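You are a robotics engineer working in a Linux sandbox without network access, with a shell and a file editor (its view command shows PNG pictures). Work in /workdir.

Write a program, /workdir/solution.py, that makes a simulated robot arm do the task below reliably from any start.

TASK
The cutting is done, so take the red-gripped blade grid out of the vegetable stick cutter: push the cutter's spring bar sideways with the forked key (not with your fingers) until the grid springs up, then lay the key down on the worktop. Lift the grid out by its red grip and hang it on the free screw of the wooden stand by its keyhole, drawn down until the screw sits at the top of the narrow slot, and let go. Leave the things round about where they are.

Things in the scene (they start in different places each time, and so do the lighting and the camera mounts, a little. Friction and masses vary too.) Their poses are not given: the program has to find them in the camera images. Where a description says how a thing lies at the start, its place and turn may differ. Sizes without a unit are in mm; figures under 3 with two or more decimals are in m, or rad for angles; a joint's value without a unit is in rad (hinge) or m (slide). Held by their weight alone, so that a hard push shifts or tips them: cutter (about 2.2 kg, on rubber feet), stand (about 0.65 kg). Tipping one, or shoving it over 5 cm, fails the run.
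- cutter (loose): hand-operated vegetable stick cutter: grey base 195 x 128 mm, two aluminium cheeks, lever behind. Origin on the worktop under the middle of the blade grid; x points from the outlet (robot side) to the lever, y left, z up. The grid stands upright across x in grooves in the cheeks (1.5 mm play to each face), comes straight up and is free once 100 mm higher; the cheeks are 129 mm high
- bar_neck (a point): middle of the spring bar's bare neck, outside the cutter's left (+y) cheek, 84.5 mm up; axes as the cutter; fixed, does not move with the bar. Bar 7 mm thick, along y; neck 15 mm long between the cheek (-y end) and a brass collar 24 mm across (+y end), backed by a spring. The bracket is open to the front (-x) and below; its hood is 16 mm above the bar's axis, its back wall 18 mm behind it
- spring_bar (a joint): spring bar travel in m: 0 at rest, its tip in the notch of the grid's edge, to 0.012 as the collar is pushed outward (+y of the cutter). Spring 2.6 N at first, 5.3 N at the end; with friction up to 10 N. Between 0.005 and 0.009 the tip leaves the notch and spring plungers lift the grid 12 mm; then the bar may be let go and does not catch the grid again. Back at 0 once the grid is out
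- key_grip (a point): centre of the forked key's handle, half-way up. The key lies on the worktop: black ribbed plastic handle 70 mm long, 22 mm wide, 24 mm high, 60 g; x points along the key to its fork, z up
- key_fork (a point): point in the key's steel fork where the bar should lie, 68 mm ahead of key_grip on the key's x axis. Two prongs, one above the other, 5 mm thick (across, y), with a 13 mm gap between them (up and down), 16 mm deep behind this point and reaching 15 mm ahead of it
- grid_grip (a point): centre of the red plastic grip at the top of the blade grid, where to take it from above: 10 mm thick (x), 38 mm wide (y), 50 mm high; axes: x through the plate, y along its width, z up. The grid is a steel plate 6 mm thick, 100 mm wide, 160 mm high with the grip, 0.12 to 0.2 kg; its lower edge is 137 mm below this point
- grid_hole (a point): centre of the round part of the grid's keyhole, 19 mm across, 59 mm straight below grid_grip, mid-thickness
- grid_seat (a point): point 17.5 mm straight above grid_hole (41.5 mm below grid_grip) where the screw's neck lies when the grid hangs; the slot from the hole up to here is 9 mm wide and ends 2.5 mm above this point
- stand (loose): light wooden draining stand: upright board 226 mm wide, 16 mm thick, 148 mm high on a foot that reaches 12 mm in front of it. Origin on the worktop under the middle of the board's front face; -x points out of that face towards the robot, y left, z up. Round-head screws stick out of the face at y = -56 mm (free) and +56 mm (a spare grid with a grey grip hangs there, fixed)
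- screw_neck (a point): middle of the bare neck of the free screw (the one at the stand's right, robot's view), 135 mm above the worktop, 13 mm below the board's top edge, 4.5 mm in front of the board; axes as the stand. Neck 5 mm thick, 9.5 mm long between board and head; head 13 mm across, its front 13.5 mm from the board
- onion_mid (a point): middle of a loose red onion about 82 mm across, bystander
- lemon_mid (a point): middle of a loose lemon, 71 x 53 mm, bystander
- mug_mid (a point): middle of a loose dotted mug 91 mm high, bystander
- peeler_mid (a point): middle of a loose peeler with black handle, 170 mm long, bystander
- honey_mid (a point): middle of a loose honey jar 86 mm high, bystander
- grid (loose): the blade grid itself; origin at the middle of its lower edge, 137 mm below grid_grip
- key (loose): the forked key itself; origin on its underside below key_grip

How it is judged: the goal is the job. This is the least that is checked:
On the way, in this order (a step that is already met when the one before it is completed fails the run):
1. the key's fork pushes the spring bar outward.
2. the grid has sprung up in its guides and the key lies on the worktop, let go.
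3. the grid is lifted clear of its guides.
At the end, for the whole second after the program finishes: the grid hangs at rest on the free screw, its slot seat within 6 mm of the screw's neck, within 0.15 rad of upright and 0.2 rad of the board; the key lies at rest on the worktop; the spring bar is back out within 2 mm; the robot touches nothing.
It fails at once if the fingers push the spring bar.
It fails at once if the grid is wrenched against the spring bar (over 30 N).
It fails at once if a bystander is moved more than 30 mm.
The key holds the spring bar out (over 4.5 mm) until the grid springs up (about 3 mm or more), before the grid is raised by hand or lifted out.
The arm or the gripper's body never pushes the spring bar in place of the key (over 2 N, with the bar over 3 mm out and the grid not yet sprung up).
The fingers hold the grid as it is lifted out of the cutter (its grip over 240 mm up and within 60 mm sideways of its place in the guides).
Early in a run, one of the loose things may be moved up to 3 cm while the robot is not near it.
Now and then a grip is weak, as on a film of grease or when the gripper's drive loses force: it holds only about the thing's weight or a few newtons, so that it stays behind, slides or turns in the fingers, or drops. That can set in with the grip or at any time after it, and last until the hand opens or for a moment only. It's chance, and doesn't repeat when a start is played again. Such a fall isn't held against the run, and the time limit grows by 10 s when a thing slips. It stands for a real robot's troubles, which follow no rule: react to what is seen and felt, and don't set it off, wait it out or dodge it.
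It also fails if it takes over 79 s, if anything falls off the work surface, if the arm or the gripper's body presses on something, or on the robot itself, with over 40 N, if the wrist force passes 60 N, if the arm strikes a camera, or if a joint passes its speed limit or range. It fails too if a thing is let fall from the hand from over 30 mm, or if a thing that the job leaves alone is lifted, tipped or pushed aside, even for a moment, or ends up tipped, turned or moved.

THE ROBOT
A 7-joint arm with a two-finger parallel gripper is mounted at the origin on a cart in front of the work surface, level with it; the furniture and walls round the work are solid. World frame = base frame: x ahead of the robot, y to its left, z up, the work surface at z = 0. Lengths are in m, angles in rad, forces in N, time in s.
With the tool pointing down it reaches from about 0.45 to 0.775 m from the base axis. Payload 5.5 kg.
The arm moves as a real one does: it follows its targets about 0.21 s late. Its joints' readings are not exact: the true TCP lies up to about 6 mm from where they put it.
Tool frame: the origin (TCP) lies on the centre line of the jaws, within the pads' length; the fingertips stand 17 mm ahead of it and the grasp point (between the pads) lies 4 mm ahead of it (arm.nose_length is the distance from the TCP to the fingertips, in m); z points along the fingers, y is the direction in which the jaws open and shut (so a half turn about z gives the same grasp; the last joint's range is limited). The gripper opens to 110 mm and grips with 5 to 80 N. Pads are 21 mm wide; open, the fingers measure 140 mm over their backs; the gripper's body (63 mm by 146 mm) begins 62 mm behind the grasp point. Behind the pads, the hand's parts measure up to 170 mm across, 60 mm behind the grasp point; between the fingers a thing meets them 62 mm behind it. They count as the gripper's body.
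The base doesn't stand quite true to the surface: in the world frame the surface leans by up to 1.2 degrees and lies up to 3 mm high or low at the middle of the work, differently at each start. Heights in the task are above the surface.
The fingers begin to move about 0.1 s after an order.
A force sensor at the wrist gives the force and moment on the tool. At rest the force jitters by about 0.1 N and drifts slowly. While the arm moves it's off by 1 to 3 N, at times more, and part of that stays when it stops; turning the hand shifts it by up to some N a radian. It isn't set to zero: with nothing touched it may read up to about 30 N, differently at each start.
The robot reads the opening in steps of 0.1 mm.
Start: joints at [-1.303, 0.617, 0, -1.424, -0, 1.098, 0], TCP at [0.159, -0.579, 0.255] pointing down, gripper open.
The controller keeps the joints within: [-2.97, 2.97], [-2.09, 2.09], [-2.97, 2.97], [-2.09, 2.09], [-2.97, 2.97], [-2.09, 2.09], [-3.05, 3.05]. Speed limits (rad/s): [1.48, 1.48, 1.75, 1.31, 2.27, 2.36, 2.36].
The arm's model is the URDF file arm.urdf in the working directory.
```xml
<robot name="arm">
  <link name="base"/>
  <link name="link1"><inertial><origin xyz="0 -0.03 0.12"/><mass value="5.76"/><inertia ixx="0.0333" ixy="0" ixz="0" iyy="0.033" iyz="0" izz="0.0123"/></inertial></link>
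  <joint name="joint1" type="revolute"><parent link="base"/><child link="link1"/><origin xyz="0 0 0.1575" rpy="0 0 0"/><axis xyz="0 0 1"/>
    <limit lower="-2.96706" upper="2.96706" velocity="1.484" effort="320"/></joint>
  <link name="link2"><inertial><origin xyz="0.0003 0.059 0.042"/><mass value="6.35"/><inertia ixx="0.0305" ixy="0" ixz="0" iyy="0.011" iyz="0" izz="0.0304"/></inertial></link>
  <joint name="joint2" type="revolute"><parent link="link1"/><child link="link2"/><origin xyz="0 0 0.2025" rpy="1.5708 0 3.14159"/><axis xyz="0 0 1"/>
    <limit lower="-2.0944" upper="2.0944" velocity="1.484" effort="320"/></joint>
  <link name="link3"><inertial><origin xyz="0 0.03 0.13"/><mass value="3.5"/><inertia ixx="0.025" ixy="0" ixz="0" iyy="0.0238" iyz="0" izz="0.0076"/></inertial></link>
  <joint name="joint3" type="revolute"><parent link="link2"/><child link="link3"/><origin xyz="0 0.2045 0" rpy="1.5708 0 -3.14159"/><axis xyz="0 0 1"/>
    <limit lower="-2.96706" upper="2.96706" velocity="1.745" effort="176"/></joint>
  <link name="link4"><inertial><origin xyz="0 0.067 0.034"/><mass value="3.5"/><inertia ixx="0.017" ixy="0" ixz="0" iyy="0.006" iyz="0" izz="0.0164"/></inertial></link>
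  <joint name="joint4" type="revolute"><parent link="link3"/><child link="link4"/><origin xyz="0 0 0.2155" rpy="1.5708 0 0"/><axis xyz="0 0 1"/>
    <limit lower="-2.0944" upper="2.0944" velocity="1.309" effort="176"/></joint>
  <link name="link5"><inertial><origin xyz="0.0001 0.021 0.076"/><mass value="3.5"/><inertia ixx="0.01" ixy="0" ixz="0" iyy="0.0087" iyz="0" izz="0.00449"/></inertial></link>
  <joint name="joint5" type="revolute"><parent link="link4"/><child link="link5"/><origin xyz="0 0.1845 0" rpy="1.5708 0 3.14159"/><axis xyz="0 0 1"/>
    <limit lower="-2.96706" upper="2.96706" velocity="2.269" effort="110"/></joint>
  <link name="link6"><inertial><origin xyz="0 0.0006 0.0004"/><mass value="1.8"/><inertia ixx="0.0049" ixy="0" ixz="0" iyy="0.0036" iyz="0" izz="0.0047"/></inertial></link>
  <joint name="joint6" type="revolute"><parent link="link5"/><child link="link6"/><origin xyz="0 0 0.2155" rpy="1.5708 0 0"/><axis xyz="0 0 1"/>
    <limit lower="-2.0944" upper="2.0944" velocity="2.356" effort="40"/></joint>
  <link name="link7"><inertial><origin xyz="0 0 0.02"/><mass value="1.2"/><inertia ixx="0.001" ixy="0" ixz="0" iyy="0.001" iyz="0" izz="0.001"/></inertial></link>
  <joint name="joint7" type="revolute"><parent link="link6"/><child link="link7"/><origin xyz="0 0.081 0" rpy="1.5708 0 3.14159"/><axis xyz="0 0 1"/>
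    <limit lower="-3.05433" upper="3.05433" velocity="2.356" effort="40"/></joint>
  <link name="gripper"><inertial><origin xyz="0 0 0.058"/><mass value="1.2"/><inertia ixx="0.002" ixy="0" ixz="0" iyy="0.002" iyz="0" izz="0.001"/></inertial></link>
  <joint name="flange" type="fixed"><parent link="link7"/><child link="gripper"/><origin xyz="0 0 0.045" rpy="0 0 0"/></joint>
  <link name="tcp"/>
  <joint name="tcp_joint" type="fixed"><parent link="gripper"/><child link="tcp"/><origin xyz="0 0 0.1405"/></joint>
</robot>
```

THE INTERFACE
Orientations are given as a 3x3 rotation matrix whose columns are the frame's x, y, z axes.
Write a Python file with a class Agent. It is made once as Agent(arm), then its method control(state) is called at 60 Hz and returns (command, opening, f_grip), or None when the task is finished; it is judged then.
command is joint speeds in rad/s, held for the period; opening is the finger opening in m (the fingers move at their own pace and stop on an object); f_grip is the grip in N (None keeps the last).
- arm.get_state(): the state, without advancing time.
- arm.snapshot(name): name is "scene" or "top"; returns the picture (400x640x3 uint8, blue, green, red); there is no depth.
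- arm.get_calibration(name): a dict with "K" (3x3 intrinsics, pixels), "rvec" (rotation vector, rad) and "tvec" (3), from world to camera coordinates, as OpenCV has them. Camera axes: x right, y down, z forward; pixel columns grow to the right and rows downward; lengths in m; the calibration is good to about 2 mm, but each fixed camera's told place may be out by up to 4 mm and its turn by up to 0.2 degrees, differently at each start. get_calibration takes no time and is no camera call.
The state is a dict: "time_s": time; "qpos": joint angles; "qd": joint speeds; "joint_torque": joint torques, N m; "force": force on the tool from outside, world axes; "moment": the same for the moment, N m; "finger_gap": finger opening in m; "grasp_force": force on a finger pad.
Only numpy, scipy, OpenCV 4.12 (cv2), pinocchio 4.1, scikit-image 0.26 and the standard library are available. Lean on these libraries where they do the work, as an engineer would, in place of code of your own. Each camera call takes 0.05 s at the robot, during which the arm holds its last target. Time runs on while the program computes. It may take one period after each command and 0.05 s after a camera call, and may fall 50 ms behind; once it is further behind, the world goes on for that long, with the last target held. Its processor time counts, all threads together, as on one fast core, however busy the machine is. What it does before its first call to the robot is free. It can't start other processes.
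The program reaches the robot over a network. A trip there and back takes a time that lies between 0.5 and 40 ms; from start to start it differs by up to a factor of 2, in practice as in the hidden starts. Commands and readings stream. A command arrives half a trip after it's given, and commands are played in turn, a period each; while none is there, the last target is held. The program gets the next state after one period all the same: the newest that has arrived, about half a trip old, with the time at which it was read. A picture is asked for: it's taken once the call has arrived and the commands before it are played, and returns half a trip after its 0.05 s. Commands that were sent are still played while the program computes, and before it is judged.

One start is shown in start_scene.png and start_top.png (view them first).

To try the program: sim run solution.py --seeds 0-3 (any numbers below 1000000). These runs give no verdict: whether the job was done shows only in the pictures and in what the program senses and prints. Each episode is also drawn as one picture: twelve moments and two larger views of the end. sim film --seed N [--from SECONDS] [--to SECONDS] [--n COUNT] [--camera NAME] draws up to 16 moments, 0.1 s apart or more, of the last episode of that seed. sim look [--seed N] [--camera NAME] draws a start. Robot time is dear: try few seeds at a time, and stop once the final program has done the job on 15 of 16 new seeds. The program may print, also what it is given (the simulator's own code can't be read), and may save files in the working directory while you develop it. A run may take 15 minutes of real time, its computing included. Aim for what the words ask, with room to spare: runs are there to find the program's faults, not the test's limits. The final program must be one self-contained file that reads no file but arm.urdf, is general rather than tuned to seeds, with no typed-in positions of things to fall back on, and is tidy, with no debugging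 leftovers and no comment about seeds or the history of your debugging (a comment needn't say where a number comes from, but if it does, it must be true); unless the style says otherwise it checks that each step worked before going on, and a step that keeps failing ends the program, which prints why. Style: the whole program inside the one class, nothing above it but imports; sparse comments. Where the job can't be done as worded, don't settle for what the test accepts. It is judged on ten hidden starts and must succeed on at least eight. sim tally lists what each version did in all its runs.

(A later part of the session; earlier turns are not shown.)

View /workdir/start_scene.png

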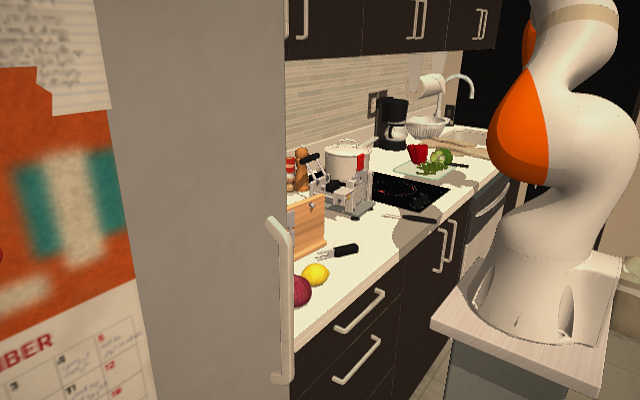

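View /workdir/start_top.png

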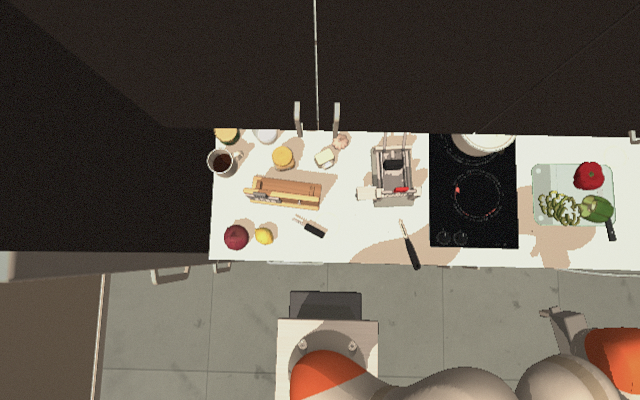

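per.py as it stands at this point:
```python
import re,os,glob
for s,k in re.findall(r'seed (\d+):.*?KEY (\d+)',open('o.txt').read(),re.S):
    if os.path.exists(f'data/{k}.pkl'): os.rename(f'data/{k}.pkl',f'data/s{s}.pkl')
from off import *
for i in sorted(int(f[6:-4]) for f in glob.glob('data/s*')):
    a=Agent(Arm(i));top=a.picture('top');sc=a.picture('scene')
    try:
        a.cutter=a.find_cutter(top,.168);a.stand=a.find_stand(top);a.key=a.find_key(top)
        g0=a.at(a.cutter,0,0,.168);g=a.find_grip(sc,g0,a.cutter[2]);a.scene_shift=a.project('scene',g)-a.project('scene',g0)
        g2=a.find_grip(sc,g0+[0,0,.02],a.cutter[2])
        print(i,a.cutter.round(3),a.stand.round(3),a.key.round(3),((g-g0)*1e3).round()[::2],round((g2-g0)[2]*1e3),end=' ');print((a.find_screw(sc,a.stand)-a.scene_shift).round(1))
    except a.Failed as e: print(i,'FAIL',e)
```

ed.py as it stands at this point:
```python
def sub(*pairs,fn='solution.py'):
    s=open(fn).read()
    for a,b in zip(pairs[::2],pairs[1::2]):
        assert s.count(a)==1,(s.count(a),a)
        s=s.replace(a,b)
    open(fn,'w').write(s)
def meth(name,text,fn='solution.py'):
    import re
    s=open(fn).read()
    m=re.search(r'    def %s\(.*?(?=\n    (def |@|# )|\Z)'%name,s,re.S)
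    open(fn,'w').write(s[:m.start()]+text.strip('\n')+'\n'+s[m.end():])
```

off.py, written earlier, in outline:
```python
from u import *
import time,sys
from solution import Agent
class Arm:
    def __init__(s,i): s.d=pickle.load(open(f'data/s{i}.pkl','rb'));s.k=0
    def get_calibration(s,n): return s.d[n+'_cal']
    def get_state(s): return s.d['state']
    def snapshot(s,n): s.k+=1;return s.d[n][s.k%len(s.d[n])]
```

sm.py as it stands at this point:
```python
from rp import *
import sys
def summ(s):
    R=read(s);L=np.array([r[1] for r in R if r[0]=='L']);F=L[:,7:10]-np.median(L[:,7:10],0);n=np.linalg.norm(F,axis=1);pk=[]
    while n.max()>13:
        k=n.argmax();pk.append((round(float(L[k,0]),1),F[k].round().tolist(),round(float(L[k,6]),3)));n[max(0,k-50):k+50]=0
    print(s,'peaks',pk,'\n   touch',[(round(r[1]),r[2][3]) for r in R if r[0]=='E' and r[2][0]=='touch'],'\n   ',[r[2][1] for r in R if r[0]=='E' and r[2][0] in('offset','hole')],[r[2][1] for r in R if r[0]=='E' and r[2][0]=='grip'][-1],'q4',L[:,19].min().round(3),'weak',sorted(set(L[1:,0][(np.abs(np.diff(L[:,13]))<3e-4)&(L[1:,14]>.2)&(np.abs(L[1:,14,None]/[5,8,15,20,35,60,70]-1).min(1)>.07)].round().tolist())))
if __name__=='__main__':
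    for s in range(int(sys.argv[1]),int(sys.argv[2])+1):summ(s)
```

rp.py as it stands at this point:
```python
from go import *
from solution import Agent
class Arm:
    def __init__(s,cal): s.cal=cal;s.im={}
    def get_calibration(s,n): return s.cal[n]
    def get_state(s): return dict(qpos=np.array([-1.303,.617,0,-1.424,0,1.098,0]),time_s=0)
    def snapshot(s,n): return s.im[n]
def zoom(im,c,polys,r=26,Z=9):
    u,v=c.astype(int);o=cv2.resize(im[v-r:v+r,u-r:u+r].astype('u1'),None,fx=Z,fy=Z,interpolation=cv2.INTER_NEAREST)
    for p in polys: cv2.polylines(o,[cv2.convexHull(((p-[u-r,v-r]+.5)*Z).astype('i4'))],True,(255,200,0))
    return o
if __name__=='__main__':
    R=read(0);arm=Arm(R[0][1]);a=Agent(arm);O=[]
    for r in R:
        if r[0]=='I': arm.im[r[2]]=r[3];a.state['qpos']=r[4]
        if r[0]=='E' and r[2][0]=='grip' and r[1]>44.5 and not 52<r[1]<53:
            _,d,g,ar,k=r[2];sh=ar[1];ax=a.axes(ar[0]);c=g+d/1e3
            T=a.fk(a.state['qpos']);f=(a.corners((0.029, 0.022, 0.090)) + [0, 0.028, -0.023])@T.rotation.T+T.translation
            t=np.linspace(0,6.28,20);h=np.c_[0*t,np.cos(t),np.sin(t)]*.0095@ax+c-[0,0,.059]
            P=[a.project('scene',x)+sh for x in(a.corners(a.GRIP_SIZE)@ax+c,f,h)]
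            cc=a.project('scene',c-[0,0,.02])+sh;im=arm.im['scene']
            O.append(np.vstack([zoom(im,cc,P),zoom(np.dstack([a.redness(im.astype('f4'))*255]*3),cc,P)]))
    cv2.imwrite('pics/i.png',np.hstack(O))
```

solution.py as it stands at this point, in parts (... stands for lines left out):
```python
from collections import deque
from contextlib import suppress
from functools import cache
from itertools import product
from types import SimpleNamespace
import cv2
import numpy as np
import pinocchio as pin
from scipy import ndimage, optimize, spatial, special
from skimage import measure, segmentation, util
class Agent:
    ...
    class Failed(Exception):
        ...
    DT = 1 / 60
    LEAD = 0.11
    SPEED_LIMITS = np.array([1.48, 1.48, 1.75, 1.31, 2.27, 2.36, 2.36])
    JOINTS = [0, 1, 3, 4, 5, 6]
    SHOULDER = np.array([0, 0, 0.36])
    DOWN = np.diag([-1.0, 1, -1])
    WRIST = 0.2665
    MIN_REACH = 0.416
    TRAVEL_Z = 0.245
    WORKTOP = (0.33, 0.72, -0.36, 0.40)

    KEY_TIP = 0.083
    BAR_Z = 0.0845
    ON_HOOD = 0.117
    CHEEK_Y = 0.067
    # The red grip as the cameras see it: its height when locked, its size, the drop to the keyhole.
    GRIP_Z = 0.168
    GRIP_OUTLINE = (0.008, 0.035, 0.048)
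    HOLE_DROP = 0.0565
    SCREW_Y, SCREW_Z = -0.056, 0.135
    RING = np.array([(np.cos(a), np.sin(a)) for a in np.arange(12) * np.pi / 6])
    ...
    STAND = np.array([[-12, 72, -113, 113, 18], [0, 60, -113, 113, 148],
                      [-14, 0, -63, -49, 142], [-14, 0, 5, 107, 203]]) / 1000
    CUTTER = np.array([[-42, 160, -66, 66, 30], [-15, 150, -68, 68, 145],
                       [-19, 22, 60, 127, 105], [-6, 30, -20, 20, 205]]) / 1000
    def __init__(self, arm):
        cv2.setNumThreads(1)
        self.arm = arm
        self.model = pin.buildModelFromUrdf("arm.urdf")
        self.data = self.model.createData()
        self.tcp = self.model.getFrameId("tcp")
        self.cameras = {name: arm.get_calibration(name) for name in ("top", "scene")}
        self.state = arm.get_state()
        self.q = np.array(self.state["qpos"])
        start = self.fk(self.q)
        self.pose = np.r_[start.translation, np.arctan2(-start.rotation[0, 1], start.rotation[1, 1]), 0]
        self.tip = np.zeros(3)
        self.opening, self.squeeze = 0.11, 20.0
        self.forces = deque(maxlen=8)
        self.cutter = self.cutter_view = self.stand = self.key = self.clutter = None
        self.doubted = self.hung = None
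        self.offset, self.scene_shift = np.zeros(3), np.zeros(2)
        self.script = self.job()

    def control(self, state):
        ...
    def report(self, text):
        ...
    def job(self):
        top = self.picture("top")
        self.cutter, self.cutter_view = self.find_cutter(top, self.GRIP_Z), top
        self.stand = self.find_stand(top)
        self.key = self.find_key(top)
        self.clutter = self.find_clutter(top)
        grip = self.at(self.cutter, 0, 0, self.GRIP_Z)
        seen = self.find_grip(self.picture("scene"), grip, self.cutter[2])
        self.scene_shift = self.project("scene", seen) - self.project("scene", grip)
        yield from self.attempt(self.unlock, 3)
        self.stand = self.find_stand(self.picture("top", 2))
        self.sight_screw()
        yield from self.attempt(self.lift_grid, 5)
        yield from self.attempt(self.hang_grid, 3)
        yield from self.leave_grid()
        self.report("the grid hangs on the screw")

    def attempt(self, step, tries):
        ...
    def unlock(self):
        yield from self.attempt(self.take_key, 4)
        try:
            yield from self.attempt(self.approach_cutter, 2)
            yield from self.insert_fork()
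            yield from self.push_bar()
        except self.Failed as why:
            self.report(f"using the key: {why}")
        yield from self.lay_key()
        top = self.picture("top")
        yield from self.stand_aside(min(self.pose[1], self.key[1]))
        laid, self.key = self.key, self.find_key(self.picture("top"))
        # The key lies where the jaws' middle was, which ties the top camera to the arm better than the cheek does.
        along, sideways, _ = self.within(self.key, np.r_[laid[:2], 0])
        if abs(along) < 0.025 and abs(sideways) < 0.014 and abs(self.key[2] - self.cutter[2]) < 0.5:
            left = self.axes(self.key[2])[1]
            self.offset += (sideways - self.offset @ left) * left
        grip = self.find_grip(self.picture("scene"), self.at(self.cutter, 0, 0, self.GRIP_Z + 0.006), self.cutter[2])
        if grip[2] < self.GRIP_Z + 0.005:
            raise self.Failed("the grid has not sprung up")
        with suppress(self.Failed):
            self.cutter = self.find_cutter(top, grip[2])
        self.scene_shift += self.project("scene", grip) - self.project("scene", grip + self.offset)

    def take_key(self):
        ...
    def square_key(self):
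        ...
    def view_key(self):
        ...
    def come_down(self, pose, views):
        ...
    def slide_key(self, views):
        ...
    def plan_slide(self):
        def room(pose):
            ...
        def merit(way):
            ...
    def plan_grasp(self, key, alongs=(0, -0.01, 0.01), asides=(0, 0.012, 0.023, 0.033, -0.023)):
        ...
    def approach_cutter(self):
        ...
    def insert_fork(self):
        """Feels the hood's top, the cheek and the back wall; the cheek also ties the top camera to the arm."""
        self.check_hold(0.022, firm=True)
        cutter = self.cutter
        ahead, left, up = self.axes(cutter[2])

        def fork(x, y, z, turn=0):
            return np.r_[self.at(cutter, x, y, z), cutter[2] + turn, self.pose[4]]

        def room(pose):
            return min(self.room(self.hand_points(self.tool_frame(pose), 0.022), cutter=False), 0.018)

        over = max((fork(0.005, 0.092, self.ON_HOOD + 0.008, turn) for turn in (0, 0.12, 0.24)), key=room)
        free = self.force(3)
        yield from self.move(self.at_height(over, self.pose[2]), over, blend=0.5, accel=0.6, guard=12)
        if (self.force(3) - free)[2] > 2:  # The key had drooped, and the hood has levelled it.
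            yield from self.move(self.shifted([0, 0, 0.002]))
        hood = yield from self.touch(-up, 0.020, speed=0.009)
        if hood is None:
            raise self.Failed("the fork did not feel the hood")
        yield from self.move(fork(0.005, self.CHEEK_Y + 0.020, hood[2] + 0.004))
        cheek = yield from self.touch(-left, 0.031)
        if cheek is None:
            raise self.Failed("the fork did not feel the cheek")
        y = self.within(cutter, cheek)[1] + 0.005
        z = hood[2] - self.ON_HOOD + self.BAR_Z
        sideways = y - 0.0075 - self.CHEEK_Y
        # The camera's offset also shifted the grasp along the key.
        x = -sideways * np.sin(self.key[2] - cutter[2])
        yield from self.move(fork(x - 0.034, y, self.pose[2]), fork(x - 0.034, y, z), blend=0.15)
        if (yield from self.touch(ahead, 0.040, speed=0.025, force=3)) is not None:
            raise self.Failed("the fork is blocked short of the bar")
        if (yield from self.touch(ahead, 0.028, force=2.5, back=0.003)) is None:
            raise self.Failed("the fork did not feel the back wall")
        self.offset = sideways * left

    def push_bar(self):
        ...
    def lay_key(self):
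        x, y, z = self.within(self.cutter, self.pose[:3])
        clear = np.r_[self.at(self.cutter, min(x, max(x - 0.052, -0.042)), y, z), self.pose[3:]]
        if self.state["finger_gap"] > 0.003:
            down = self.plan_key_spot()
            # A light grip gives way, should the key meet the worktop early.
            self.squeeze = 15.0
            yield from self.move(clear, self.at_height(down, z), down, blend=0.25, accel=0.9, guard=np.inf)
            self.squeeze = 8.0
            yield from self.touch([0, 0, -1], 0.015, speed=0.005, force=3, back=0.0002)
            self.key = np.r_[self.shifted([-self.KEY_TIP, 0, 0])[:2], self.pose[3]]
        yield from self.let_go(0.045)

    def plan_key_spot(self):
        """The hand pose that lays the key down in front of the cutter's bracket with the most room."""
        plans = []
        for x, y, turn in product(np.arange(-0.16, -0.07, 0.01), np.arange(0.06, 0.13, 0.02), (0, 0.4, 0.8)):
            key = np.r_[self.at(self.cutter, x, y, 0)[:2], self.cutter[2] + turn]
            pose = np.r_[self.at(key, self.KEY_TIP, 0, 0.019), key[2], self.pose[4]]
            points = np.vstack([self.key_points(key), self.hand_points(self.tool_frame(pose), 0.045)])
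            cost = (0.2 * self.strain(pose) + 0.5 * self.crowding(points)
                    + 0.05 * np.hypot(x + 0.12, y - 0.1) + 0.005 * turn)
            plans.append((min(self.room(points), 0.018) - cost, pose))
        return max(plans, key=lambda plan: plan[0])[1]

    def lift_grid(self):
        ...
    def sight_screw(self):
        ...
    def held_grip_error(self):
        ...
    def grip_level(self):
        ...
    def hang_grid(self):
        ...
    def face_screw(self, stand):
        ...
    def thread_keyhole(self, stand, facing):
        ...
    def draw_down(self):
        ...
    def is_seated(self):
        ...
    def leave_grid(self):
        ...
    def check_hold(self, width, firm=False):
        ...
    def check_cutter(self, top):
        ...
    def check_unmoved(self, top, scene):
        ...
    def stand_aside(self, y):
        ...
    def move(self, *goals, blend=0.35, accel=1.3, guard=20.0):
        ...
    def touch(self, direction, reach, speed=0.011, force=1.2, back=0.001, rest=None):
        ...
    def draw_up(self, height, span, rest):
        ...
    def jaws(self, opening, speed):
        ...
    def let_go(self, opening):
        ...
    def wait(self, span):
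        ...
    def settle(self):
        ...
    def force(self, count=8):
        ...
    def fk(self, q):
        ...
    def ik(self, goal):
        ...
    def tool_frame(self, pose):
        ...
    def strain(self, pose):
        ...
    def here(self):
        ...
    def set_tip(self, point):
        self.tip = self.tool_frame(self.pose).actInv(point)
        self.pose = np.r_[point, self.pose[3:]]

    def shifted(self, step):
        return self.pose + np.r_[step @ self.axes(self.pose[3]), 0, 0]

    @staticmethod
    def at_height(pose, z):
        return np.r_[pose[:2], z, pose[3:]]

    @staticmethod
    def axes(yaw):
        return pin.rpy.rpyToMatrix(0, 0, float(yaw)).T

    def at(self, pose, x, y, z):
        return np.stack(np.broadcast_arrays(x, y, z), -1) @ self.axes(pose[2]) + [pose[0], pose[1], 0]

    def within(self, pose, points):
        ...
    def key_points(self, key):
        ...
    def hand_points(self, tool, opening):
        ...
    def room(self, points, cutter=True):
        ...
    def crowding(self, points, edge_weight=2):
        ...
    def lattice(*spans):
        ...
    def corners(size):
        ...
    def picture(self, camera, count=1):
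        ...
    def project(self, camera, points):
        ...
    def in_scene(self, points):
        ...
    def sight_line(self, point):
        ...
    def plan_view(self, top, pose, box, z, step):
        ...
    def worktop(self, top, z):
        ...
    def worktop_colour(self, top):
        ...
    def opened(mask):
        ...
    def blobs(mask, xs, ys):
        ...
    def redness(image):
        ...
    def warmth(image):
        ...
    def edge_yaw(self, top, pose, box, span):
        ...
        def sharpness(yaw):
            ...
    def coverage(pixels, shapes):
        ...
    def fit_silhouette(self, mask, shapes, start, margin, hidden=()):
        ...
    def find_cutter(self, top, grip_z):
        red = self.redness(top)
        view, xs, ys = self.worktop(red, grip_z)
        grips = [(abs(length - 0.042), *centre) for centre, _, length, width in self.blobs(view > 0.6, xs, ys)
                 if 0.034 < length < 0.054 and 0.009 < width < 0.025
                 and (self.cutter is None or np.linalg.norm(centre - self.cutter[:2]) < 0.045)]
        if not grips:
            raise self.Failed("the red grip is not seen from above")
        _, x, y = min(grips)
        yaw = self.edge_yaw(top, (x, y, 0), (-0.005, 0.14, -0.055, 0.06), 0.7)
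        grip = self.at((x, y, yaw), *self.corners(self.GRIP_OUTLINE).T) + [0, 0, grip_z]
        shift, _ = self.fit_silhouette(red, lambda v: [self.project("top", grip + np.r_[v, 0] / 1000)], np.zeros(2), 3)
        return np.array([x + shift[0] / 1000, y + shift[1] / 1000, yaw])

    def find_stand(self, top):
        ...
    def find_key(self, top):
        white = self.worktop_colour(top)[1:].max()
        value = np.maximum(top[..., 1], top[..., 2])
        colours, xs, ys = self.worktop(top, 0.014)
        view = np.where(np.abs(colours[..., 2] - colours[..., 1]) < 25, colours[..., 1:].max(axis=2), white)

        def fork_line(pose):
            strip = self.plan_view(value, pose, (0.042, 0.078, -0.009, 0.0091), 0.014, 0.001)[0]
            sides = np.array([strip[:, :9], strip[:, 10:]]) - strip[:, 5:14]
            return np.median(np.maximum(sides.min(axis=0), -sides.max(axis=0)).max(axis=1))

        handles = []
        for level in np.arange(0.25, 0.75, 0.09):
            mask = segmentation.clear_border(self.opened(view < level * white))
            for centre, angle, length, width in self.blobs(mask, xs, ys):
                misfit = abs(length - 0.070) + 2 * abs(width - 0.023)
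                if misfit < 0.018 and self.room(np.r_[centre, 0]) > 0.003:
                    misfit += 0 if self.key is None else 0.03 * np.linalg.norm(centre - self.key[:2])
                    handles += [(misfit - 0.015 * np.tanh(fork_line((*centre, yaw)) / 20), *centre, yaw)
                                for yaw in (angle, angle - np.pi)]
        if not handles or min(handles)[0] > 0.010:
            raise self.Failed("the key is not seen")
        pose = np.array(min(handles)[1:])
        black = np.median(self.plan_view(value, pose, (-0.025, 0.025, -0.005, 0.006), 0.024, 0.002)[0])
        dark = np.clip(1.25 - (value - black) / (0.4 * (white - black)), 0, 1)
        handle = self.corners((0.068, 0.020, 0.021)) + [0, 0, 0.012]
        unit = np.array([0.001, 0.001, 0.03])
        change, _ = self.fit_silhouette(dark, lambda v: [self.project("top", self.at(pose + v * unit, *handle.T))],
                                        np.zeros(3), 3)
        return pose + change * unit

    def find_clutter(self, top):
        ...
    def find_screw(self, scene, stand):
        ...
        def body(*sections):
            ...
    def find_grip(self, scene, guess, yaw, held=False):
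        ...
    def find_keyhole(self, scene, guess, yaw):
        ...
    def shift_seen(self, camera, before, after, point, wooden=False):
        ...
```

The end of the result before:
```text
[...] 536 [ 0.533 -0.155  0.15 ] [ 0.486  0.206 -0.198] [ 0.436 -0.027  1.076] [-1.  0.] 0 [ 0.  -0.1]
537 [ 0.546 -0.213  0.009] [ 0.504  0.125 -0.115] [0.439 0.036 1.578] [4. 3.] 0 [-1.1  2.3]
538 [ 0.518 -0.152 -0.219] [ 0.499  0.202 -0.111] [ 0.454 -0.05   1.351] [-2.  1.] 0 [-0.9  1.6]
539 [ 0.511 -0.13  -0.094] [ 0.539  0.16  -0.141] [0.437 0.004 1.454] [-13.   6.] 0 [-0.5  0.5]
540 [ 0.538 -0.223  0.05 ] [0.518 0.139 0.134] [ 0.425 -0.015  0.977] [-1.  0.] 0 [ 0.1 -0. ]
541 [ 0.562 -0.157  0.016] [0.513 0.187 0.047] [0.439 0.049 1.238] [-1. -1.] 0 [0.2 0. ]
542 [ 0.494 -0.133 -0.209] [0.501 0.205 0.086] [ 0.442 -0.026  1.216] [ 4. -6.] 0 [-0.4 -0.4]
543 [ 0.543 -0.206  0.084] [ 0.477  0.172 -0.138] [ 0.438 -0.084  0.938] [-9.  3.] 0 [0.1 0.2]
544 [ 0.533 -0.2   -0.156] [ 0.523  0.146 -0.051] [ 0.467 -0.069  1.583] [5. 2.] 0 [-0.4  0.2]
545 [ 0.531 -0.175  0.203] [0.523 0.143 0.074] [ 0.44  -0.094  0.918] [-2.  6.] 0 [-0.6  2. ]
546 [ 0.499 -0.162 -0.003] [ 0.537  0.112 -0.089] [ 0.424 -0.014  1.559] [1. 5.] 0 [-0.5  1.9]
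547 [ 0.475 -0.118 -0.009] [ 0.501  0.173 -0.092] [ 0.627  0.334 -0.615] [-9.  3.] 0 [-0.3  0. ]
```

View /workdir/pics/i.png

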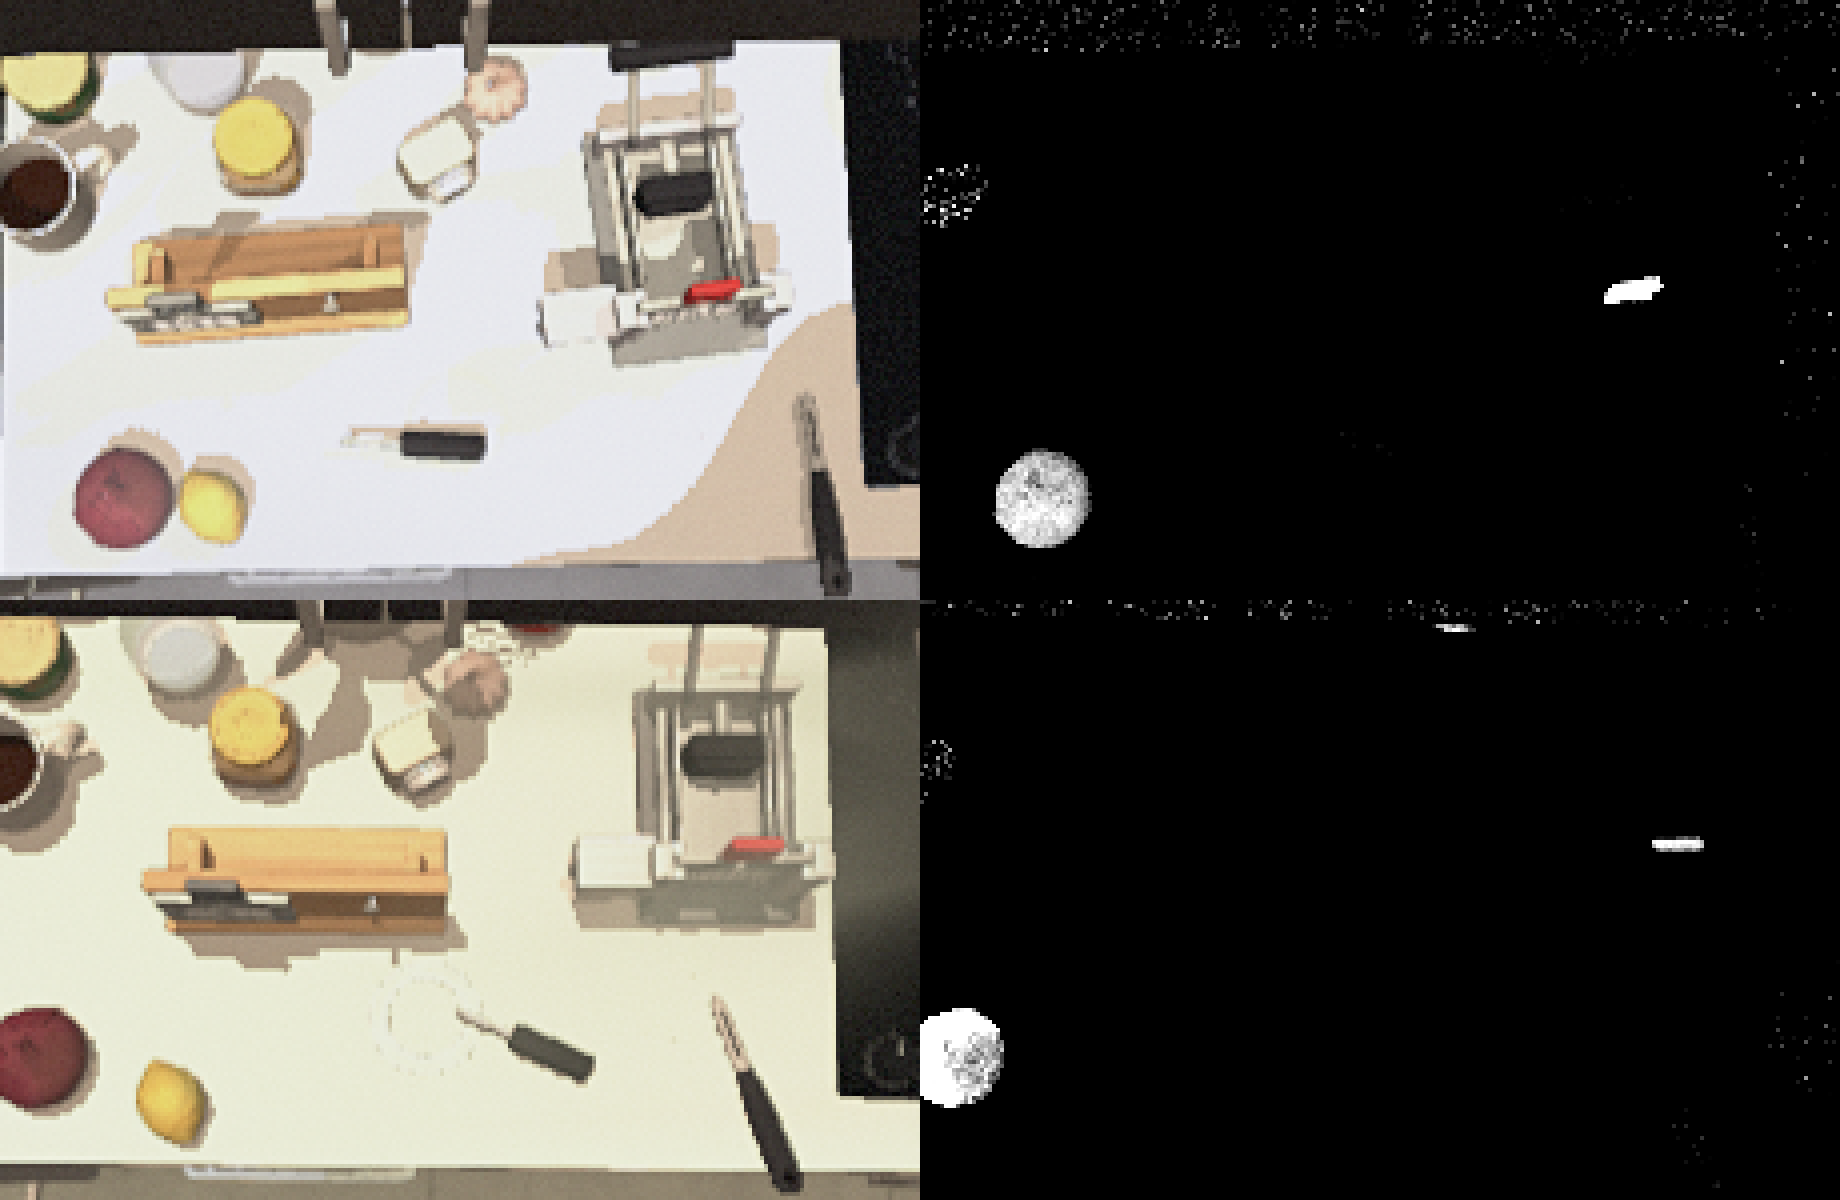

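```bash
cd /workdir; python3 per.py > per0.txt; cp solution.py v_prev.py; python3 - <<'E'
from ed import *
sub('''    @staticmethod
    def redness(image):''','''    def redness(self, image):''')
meth('redness','''
    def redness(self, image):
        """From 0 to 1, after balancing the light's tint on the picture's near-grey parts."""
        sample = image[::8, ::8].reshape(-1, 3)
        low, high = sample.min(axis=1), sample.max(axis=1)
        tint = sample[(low > 0.7 * high) & (low > 60) & (high < 245)].mean(axis=0)
        blue, green, red = cv2.split(image * (tint.mean() / tint))
        off_hue = np.maximum(np.abs(green - blue) - 0.03 * red, 0)
        return np.clip(((red - green - 3 * off_hue) / (red + 20) - 0.05) / 0.2, 0, 1)
''')
sub('    def redness(self, image):','    @staticmethod\n    def redness(image):',
'''        handles = []
''','''        def stands_out(pose):
            patch = self.plan_view(value, pose, (-0.025, 0.025, -0.022, 0.0221), 0.014, 0.002)[0]
            return np.percentile(patch[:, [0, 1, -2, -1]], 15) - np.percentile(patch[:, 8:15], 70) > 20

        handles = []
''','''                if misfit < 0.018 and self.room(np.r_[centre, 0]) > 0.003:
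''','''                in_reach = np.linalg.norm(centre) < self.MAX_REACH and self.room(np.r_[centre, 0]) > 0.003
                if misfit < 0.018 and in_reach and stands_out((*centre, angle)):
''','    TRAVEL_Z = 0.245\n','    MAX_REACH = 0.54  # Further out, the wrist would meet the wall cupboards.\n    TRAVEL_Z = 0.245\n',
# lay-down allows for a key that has sunk in the jaws
'''        yield from self.move(fork(0.005, self.CHEEK_Y''','''        self.droop = max(0, hood[2] - self.ON_HOOD - 0.003)
        yield from self.move(fork(0.005, self.CHEEK_Y''','''        yield from self.attempt(self.take_key, 4)
''','''        yield from self.attempt(self.take_key, 4)
        self.droop = 0.004  # An allowance, until the hood tells how low the fork hangs.
''','self.at(key, self.KEY_TIP, 0, 0.019)','self.at(key, self.KEY_TIP, 0, 0.019 + self.droop)','[0, 0, -1], 0.015, speed=0.005','[0, 0, -1], 0.015 + self.droop, speed=0.005','self.doubted = self.hung','self.doubted = self.droop = self.hung',
'''            self.squeeze = 15.0
''','''            self.squeeze = 10.0
''','''            self.squeeze = 8.0
            yield from self.touch([0, 0, -1], 0.015''','''            yield from self.touch([0, 0, -1], 0.015''')
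E
python3 per.py > per1.txt; grep FAIL per1.txt; grep '^411\|^415\|^500\|^511\|^527\|^547' per1.txt
cat > reg.py <<'E'
from rp import *
import glob,v_prev,off
D=[];K=[];O=[]
for f in sorted(glob.glob('data/s*')):
    i=int(f[6:-4]);r=[]
    for A in Agent,v_prev.Agent:
        a=A(off.Arm(i));top=a.picture('top');sc=a.picture('scene')
        try:
            a.cutter=a.find_cutter(top,.168);a.stand=a.find_stand(top);g=a.at(a.cutter,0,0,.168);r.append(np.r_[a.cutter,a.find_key(top),a.find_grip(sc,g,a.cutter[2])])
            if A is Agent: O.append(np.hstack([zoom(np.dstack([a.redness(im)*255]*3),a.project(n,g),[],16,3) for n,im in(('top',top),('scene',sc))]))
        except a.Failed: pass
    if len(r)==2 and (np.abs(r[0]-r[1])>[.001,.001,.012,.001,.001,.02,.002,.002,.002]).any(): print(i,(r[0]-r[1])*1e3)
O+=[O[0]*0]*(-len(O)%8);cv2.imwrite('pics/i.png',np.vstack([np.hstack(O[i:i+8]) for i in range(0,len(O),8)]))
n=0
for f in sorted(glob.glob('logs/s*')):
    s=int(f[6:-4])
    if s==0: continue
    R=read(s);a=Agent(Arm(R[0][1]));im={};tops=[]
    for r in R:
        if r[0]=='I':
            im[r[2]]=r[3].astype('f4');a.state['qpos']=r[4]
            if r[2]=='top':tops.append((r[1],im['top']))
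        if r[0]!='E':continue
        k=r[2][0];n+=1
        try:
            if k=='find_stand':a.stand=r[2][1]
            if k=='find_key':
                d=a.find_key(im['top'])-r[2][1];a.key=r[2][1]
                if np.abs(d[:2]).max()>.001:print(s,r[1],k,d)
            if k=='find_cutter':
                late=prev=='grip' and r[1]>0;d=(a.find_cutter(tops[-2][1],.179) if late else a.find_cutter(im['top'],.168))-r[2][1];a.cutter=r[2][1]
                if np.abs(d[:2]).max()>.001:print(s,r[1],k,d)
            if k=='grip':
                _,d,g,ar,sh=r[2];a.scene_shift=sh;held=np.linalg.norm(a.fk(a.state['qpos']).translation-g)<.02
                e=(a.find_grip(im['scene'],g,ar[0],held)-g)*1e3-d;D.append(e)
                if np.abs(e).max()>2:print(s,r[1],k,e)
        except a.Failed as e: print(s,r[1],k,e)
        prev=k
print(np.mean(D,0),np.std(D,0),len(D))
E
python3 reg.py
```

View /workdir/pics/i.png

```text
411 [ 0.526 -0.174  0.106] [0.531 0.166 0.052] [0.427 0.027 1.495] [-6.  1.] 0 [0.1 1.1]
415 [ 0.562 -0.226  0.025] [ 0.531  0.107 -0.016] [ 0.424 -0.09   1.155] [-1.  3.] 0 [-0.7  0.5]
500 [ 0.536 -0.191 -0.044] [0.538 0.12  0.153] [0.445 0.015 1.776] [-5.  7.] 0 [-0.2  2. ]
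511 [ 0.51  -0.235  0.169] [0.517 0.12  0.032] [0.441 0.031 1.427] [-0. -2.] 0 [-0.1 -0.7]
527 [ 0.504 -0.133  0.003] [ 0.532  0.145 -0.095] [0.447 0.015 1.1  ] [-3.  3.] 0 [-0.1  0.3]
547 [ 0.475 -0.118 -0.006] [ 0.501  0.173 -0.092] [0.418 0.028 1.613] [-9.  4.] 0 [-0.2  0.2]
411 [   0.0536   -0.0889    3.     -202.0763 -310.9018 1858.6559    0.0342   -0.1095    0.1043]
500 [  -0.2439    0.2537    0.     -187.6864 -313.1026 2340.9704   -0.2713    0.2549    0.8775]
511 [  -0.718     0.4145    0.     -186.3818 -301.6885 1970.5536   -0.6047    0.4338    0.5376]
523 [-0.4866  1.2922 -3.      0.      0.      0.     -1.7702  1.2353  0.9727]
530 [-0.9709  1.0208 -3.      0.      0.      0.     -1.1341  1.0111  1.1204]
547 [  -0.1526    0.1145    3.     -209.1223 -306.9861 2227.9867   -0.0499    0.0857    0.3591]
Traceback (most recent call last):
  File "/workdir/reg.py", line 31, in <module>
    late=prev=='grip' and r[1]>0;d=(a.find_cutter(tops[-2][1],.179) if late else a.find_cutter(im['top'],.168))-r[2][1];a.cutter=r[2][1]
         ^^^^
NameError: name 'prev' is not defined. Did you mean: 'v_prev'?
```

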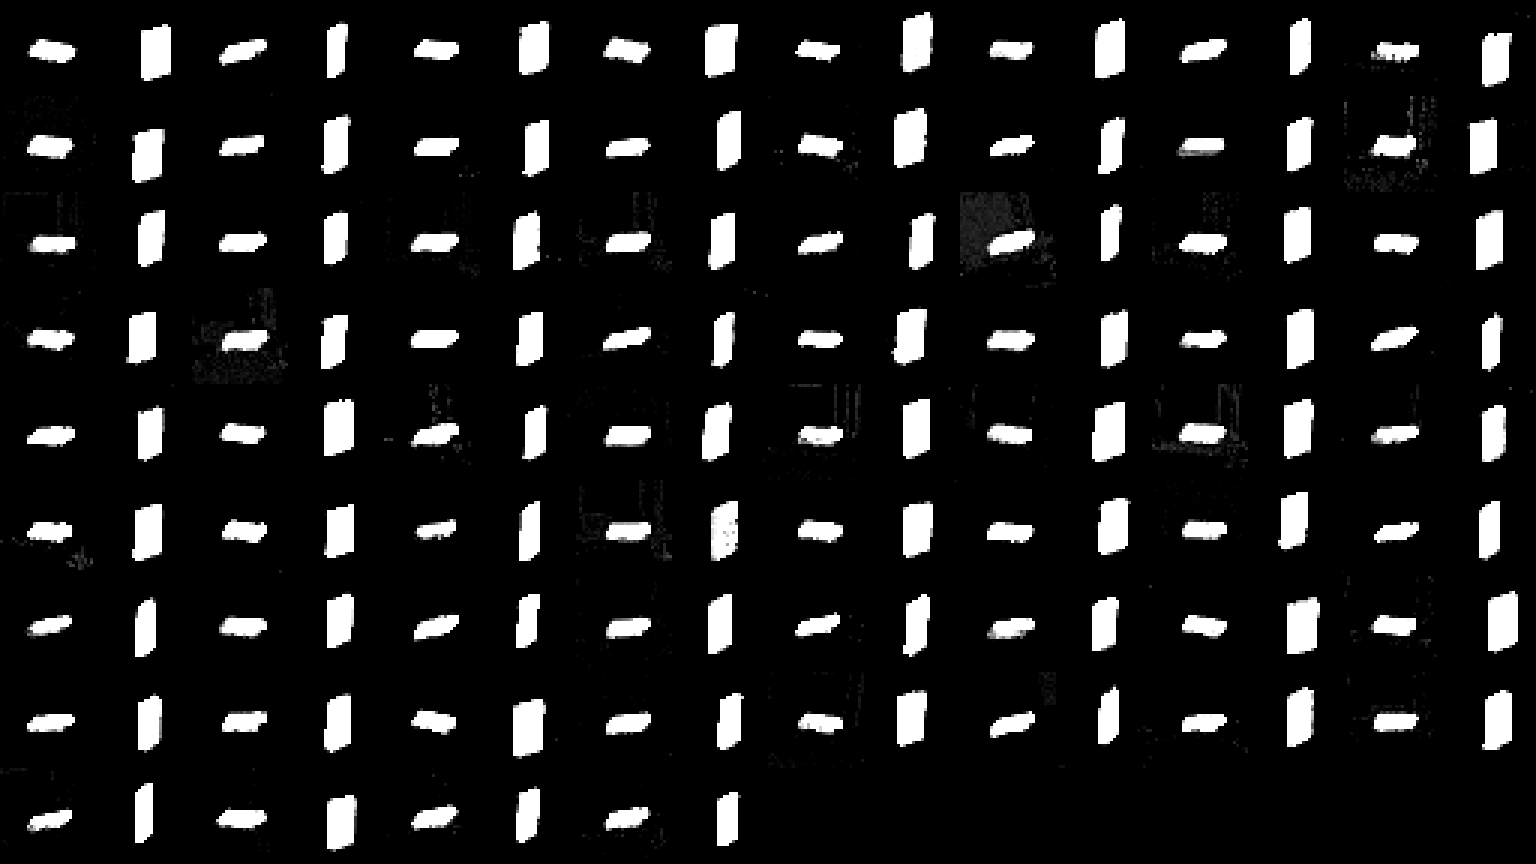

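```bash
cd /workdir; sed -i 's/0.009 < width < 0.025/0.006 < width < 0.025/' solution.py; sed -i 's/^n=0/n=0;prev=""/' reg.py; python3 reg.py | tail -n +7; python3 - <<'E'
from off import *
import glob
for f in sorted(glob.glob('data/s*')):
    i=int(f[6:-4]);a=Agent(Arm(i));top=a.picture('top');a.cutter=a.find_cutter(top,.168);a.stand=a.find_stand(top);a.key=a.find_key(top);a.clutter=a.find_clutter(top);a.droop=0
    p=a.plan_grasp(a.key)
    if p.room<.009: a.key[:2]+=a.plan_slide()[1];p=a.plan_grasp(a.key)
    st=a.strain(p.pose);a.pose=p.pose-[0,0,.005,0,0];a.set_tip(a.at(a.key,.083,a.within(a.key,a.pose[:3])[1],.012));sp=a.plan_key_spot();k=np.r_[a.at(sp[[0,1,3]],-.083,0,0)[:2],sp[3]]
    pts=np.vstack([a.key_points(k),a.hand_points(a.tool_frame(sp),.045)]);s2=[a.strain(np.r_[a.at(a.cutter,x,.0745,.0845),a.cutter[2],a.pose[4]]) for x in(-.034,-.005,.015)]
    r=[p.room,st,a.room(pts),a.crowding(pts),a.strain(sp),a.key_points(k)[:,0].min(),*s2]
    if r[0]<.009 or st>.03 or r[2]<.014 or r[3]>.002 or r[4]>.08 or s2[1]>.01: print(i,np.round(r,3))
E
python3 go.py 411,415,512,547,510 | grep -v 'KEY\|drawn\|printed'; python3 -c "
from sm import *
for s in 411,415,512,547,510: summ(s)"
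```

```text
1 49.1333 grip [-0.2047 -0.0264 -2.2869]
100 0.0 find_cutter [-0.0003  0.001   0.    ]
100 27.8 find_cutter [-0.0004  0.0011 -0.006 ]
112 0.0 find_cutter [ 0.0622 -0.2236  0.213 ]
311 45.7 grip [-2.3249 -0.233  -0.9667]
311 46.7667 grip [-1.4496 -0.1352 -2.2015]
411 0.0 find_key [-0.2021 -0.3106  1.8482]
411 2.5333 find_key [-0.2071 -0.333   1.839 ]
[-0.2887 -0.0068 -0.2824] [0.4032 0.0734 0.5744] 222
311 [0.02  0.    0.011 0.    0.005 0.373 0.083 0.    0.   ]
507 [0.016 0.028 0.018 0.015 0.    0.391 0.    0.    0.   ]
510 [0.014 0.024 0.025 0.009 0.    0.367 0.09  0.    0.   ]
512 [0.016 0.    0.006 0.006 0.006 0.347 0.111 0.008 0.   ]
513 [0.05  0.    0.028 0.005 0.    0.369 0.    0.    0.   ]
516 [0.016 0.    0.028 0.008 0.    0.368 0.    0.    0.   ]
529 [0.016 0.    0.018 0.002 0.    0.379 0.    0.    0.   ]
542 [0.103 0.    0.028 0.012 0.    0.377 0.    0.    0.   ]
546 [0.02  0.    0.014 0.    0.002 0.363 0.049 0.    0.   ]
547 [0.014 0.01  0.003 0.    0.    0.349 0.057 0.    0.   ]
seed 411: ran (48.11 s, 0.06 s of it while the program computed)
  peaks (forces smoothed over 0.04 s; joint_speed as a share of its limit): {'wrist_N': 17.03, 'joint_speed': 0.73}
    46.8 s: the grid hangs on the screw
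seed 415: ran (50.65 s, 0.18 s of it while the program computed)
  peaks (forces smoothed over 0.04 s; joint_speed as a share of its limit): {'wrist_N': 17.17, 'joint_speed': 0.8}
    4.0 s: take_key: the stand or the key has been moved
    49.3 s: the grid hangs on the screw
seed 512: ran (46.93 s, 0.06 s of it while the program computed)
  peaks (forces smoothed over 0.04 s; joint_speed as a share of its limit): {'wrist_N': 15.94, 'joint_speed': 0.65}
    45.6 s: the grid hangs on the screw
seed 547: ran (48.6 s, 0.05 s of it while the program computed)
  peaks (forces smoothed over 0.04 s; joint_speed as a share of its limit): {'wrist_N': 9.48, 'joint_speed': 0.65}
    47.2 s: the grid hangs on the screw
seed 510: ran (64.3 s, 0.13 s of it while the program computed)
  peaks (forces smoothed over 0.04 s; joint_speed as a share of its limit): {'wrist_N': 19.8, 'joint_speed': 0.82}
    63.0 s: the grid hangs on the screw
5 run
 
411 peaks [(27.6, [-3.0, 1.0, 20.0], 0.012)] 
   touch [(7, None), (14, 5.1), (16, 17.1), (19, None), (21, 15.9), (22, 5.1), (23, None), (28, 6.6), (40, 6.7), (43, 16.9), (46, 16.9)] 
    [array([-0.    ,  0.0004,  0.    ]), array([ 0.0017, -0.0027,  0.    ]), array([0.6, 0. , 0.7])] [ 2.7  0.1 -1.3] q4 -2.078 weak [24.0, 25.0, 26.0, 27.0, 28.0]
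415 peaks [(30.0, [-4.0, 0.0, 21.0], 0.015), (15.5, [-4.0, 0.0, 15.0], 0.125)] 
   touch [(10, None), (16, 0.2), (18, 13.3), (21, None), (23, 12.1), (24, 5.6), (25, None), (30, 10.6), (43, 6.0), (46, 16.0), (48, 16.4)] 
    [array([-0.0001,  0.0042,  0.    ]), array([-0.0001,  0.0026,  0.    ]), array([ 1.2, -0. ,  2. ])] [ 2.2 -0.  -0.7] q4 -2.011 weak [14.0, 26.0, 27.0, 28.0, 29.0, 30.0]
512 peaks [(26.6, [-2.0, 2.0, 19.0], 0.012)] 
   touch [(7, None), (14, 4.7), (15, 9.2), (18, None), (20, 12.8), (21, 4.8), (22, None), (27, 6.8), (39, 6.7), (42, 16.9), (44, 16.7)] 
    [array([0.0011, 0.0082, 0.    ]), array([0.0017, 0.0056, 0.    ]), array([ 0.9, -0.1,  0.8])] [ 3.7 -0.4 -1.2] q4 -2.079 weak [23.0, 24.0, 25.0, 26.0, 27.0]
547 peaks [] 
   touch [(7, None), (15, 8.1), (17, 17.6), (20, None), (22, 10.9), (22, 5.0), (24, None), (28, 6.5), (40, 8.7), (43, 16.9), (46, 17.7)] 
    [array([-0.    , -0.0001, -0.    ]), array([ 0.0001, -0.0003, -0.    ]), array([ 0. , -0. ,  0.4])] [ 2.  -0.2 -1.6] q4 -2.079 weak [25.0, 26.0, 27.0, 28.0]
510 peaks [(9.0, [-4.0, -0.0, 25.0], 0.039), (43.3, [-5.0, 0.0, 21.0], 0.011)] 
   touch [(9, 14.0), (21, None), (28, 6.4), (31, 17.2), (33, None), (36, 24.9), (37, 5.2), (38, None), (43, 7.6), (56, 10.0), (59, 17.0), (62, 18.1)] 
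    [array([0.    , 0.0003, 0.    ]), array([0.    , 0.0003, 0.    ]), array([ 0.5,  0.1, -0.5])] [1.2 0.2 1.2] q4 -2.079 weak [9.0, 10.0, 11.0, 12.0, 13.0, 14.0, 39.0, 40.0, 41.0, 42.0, 43.0]
```

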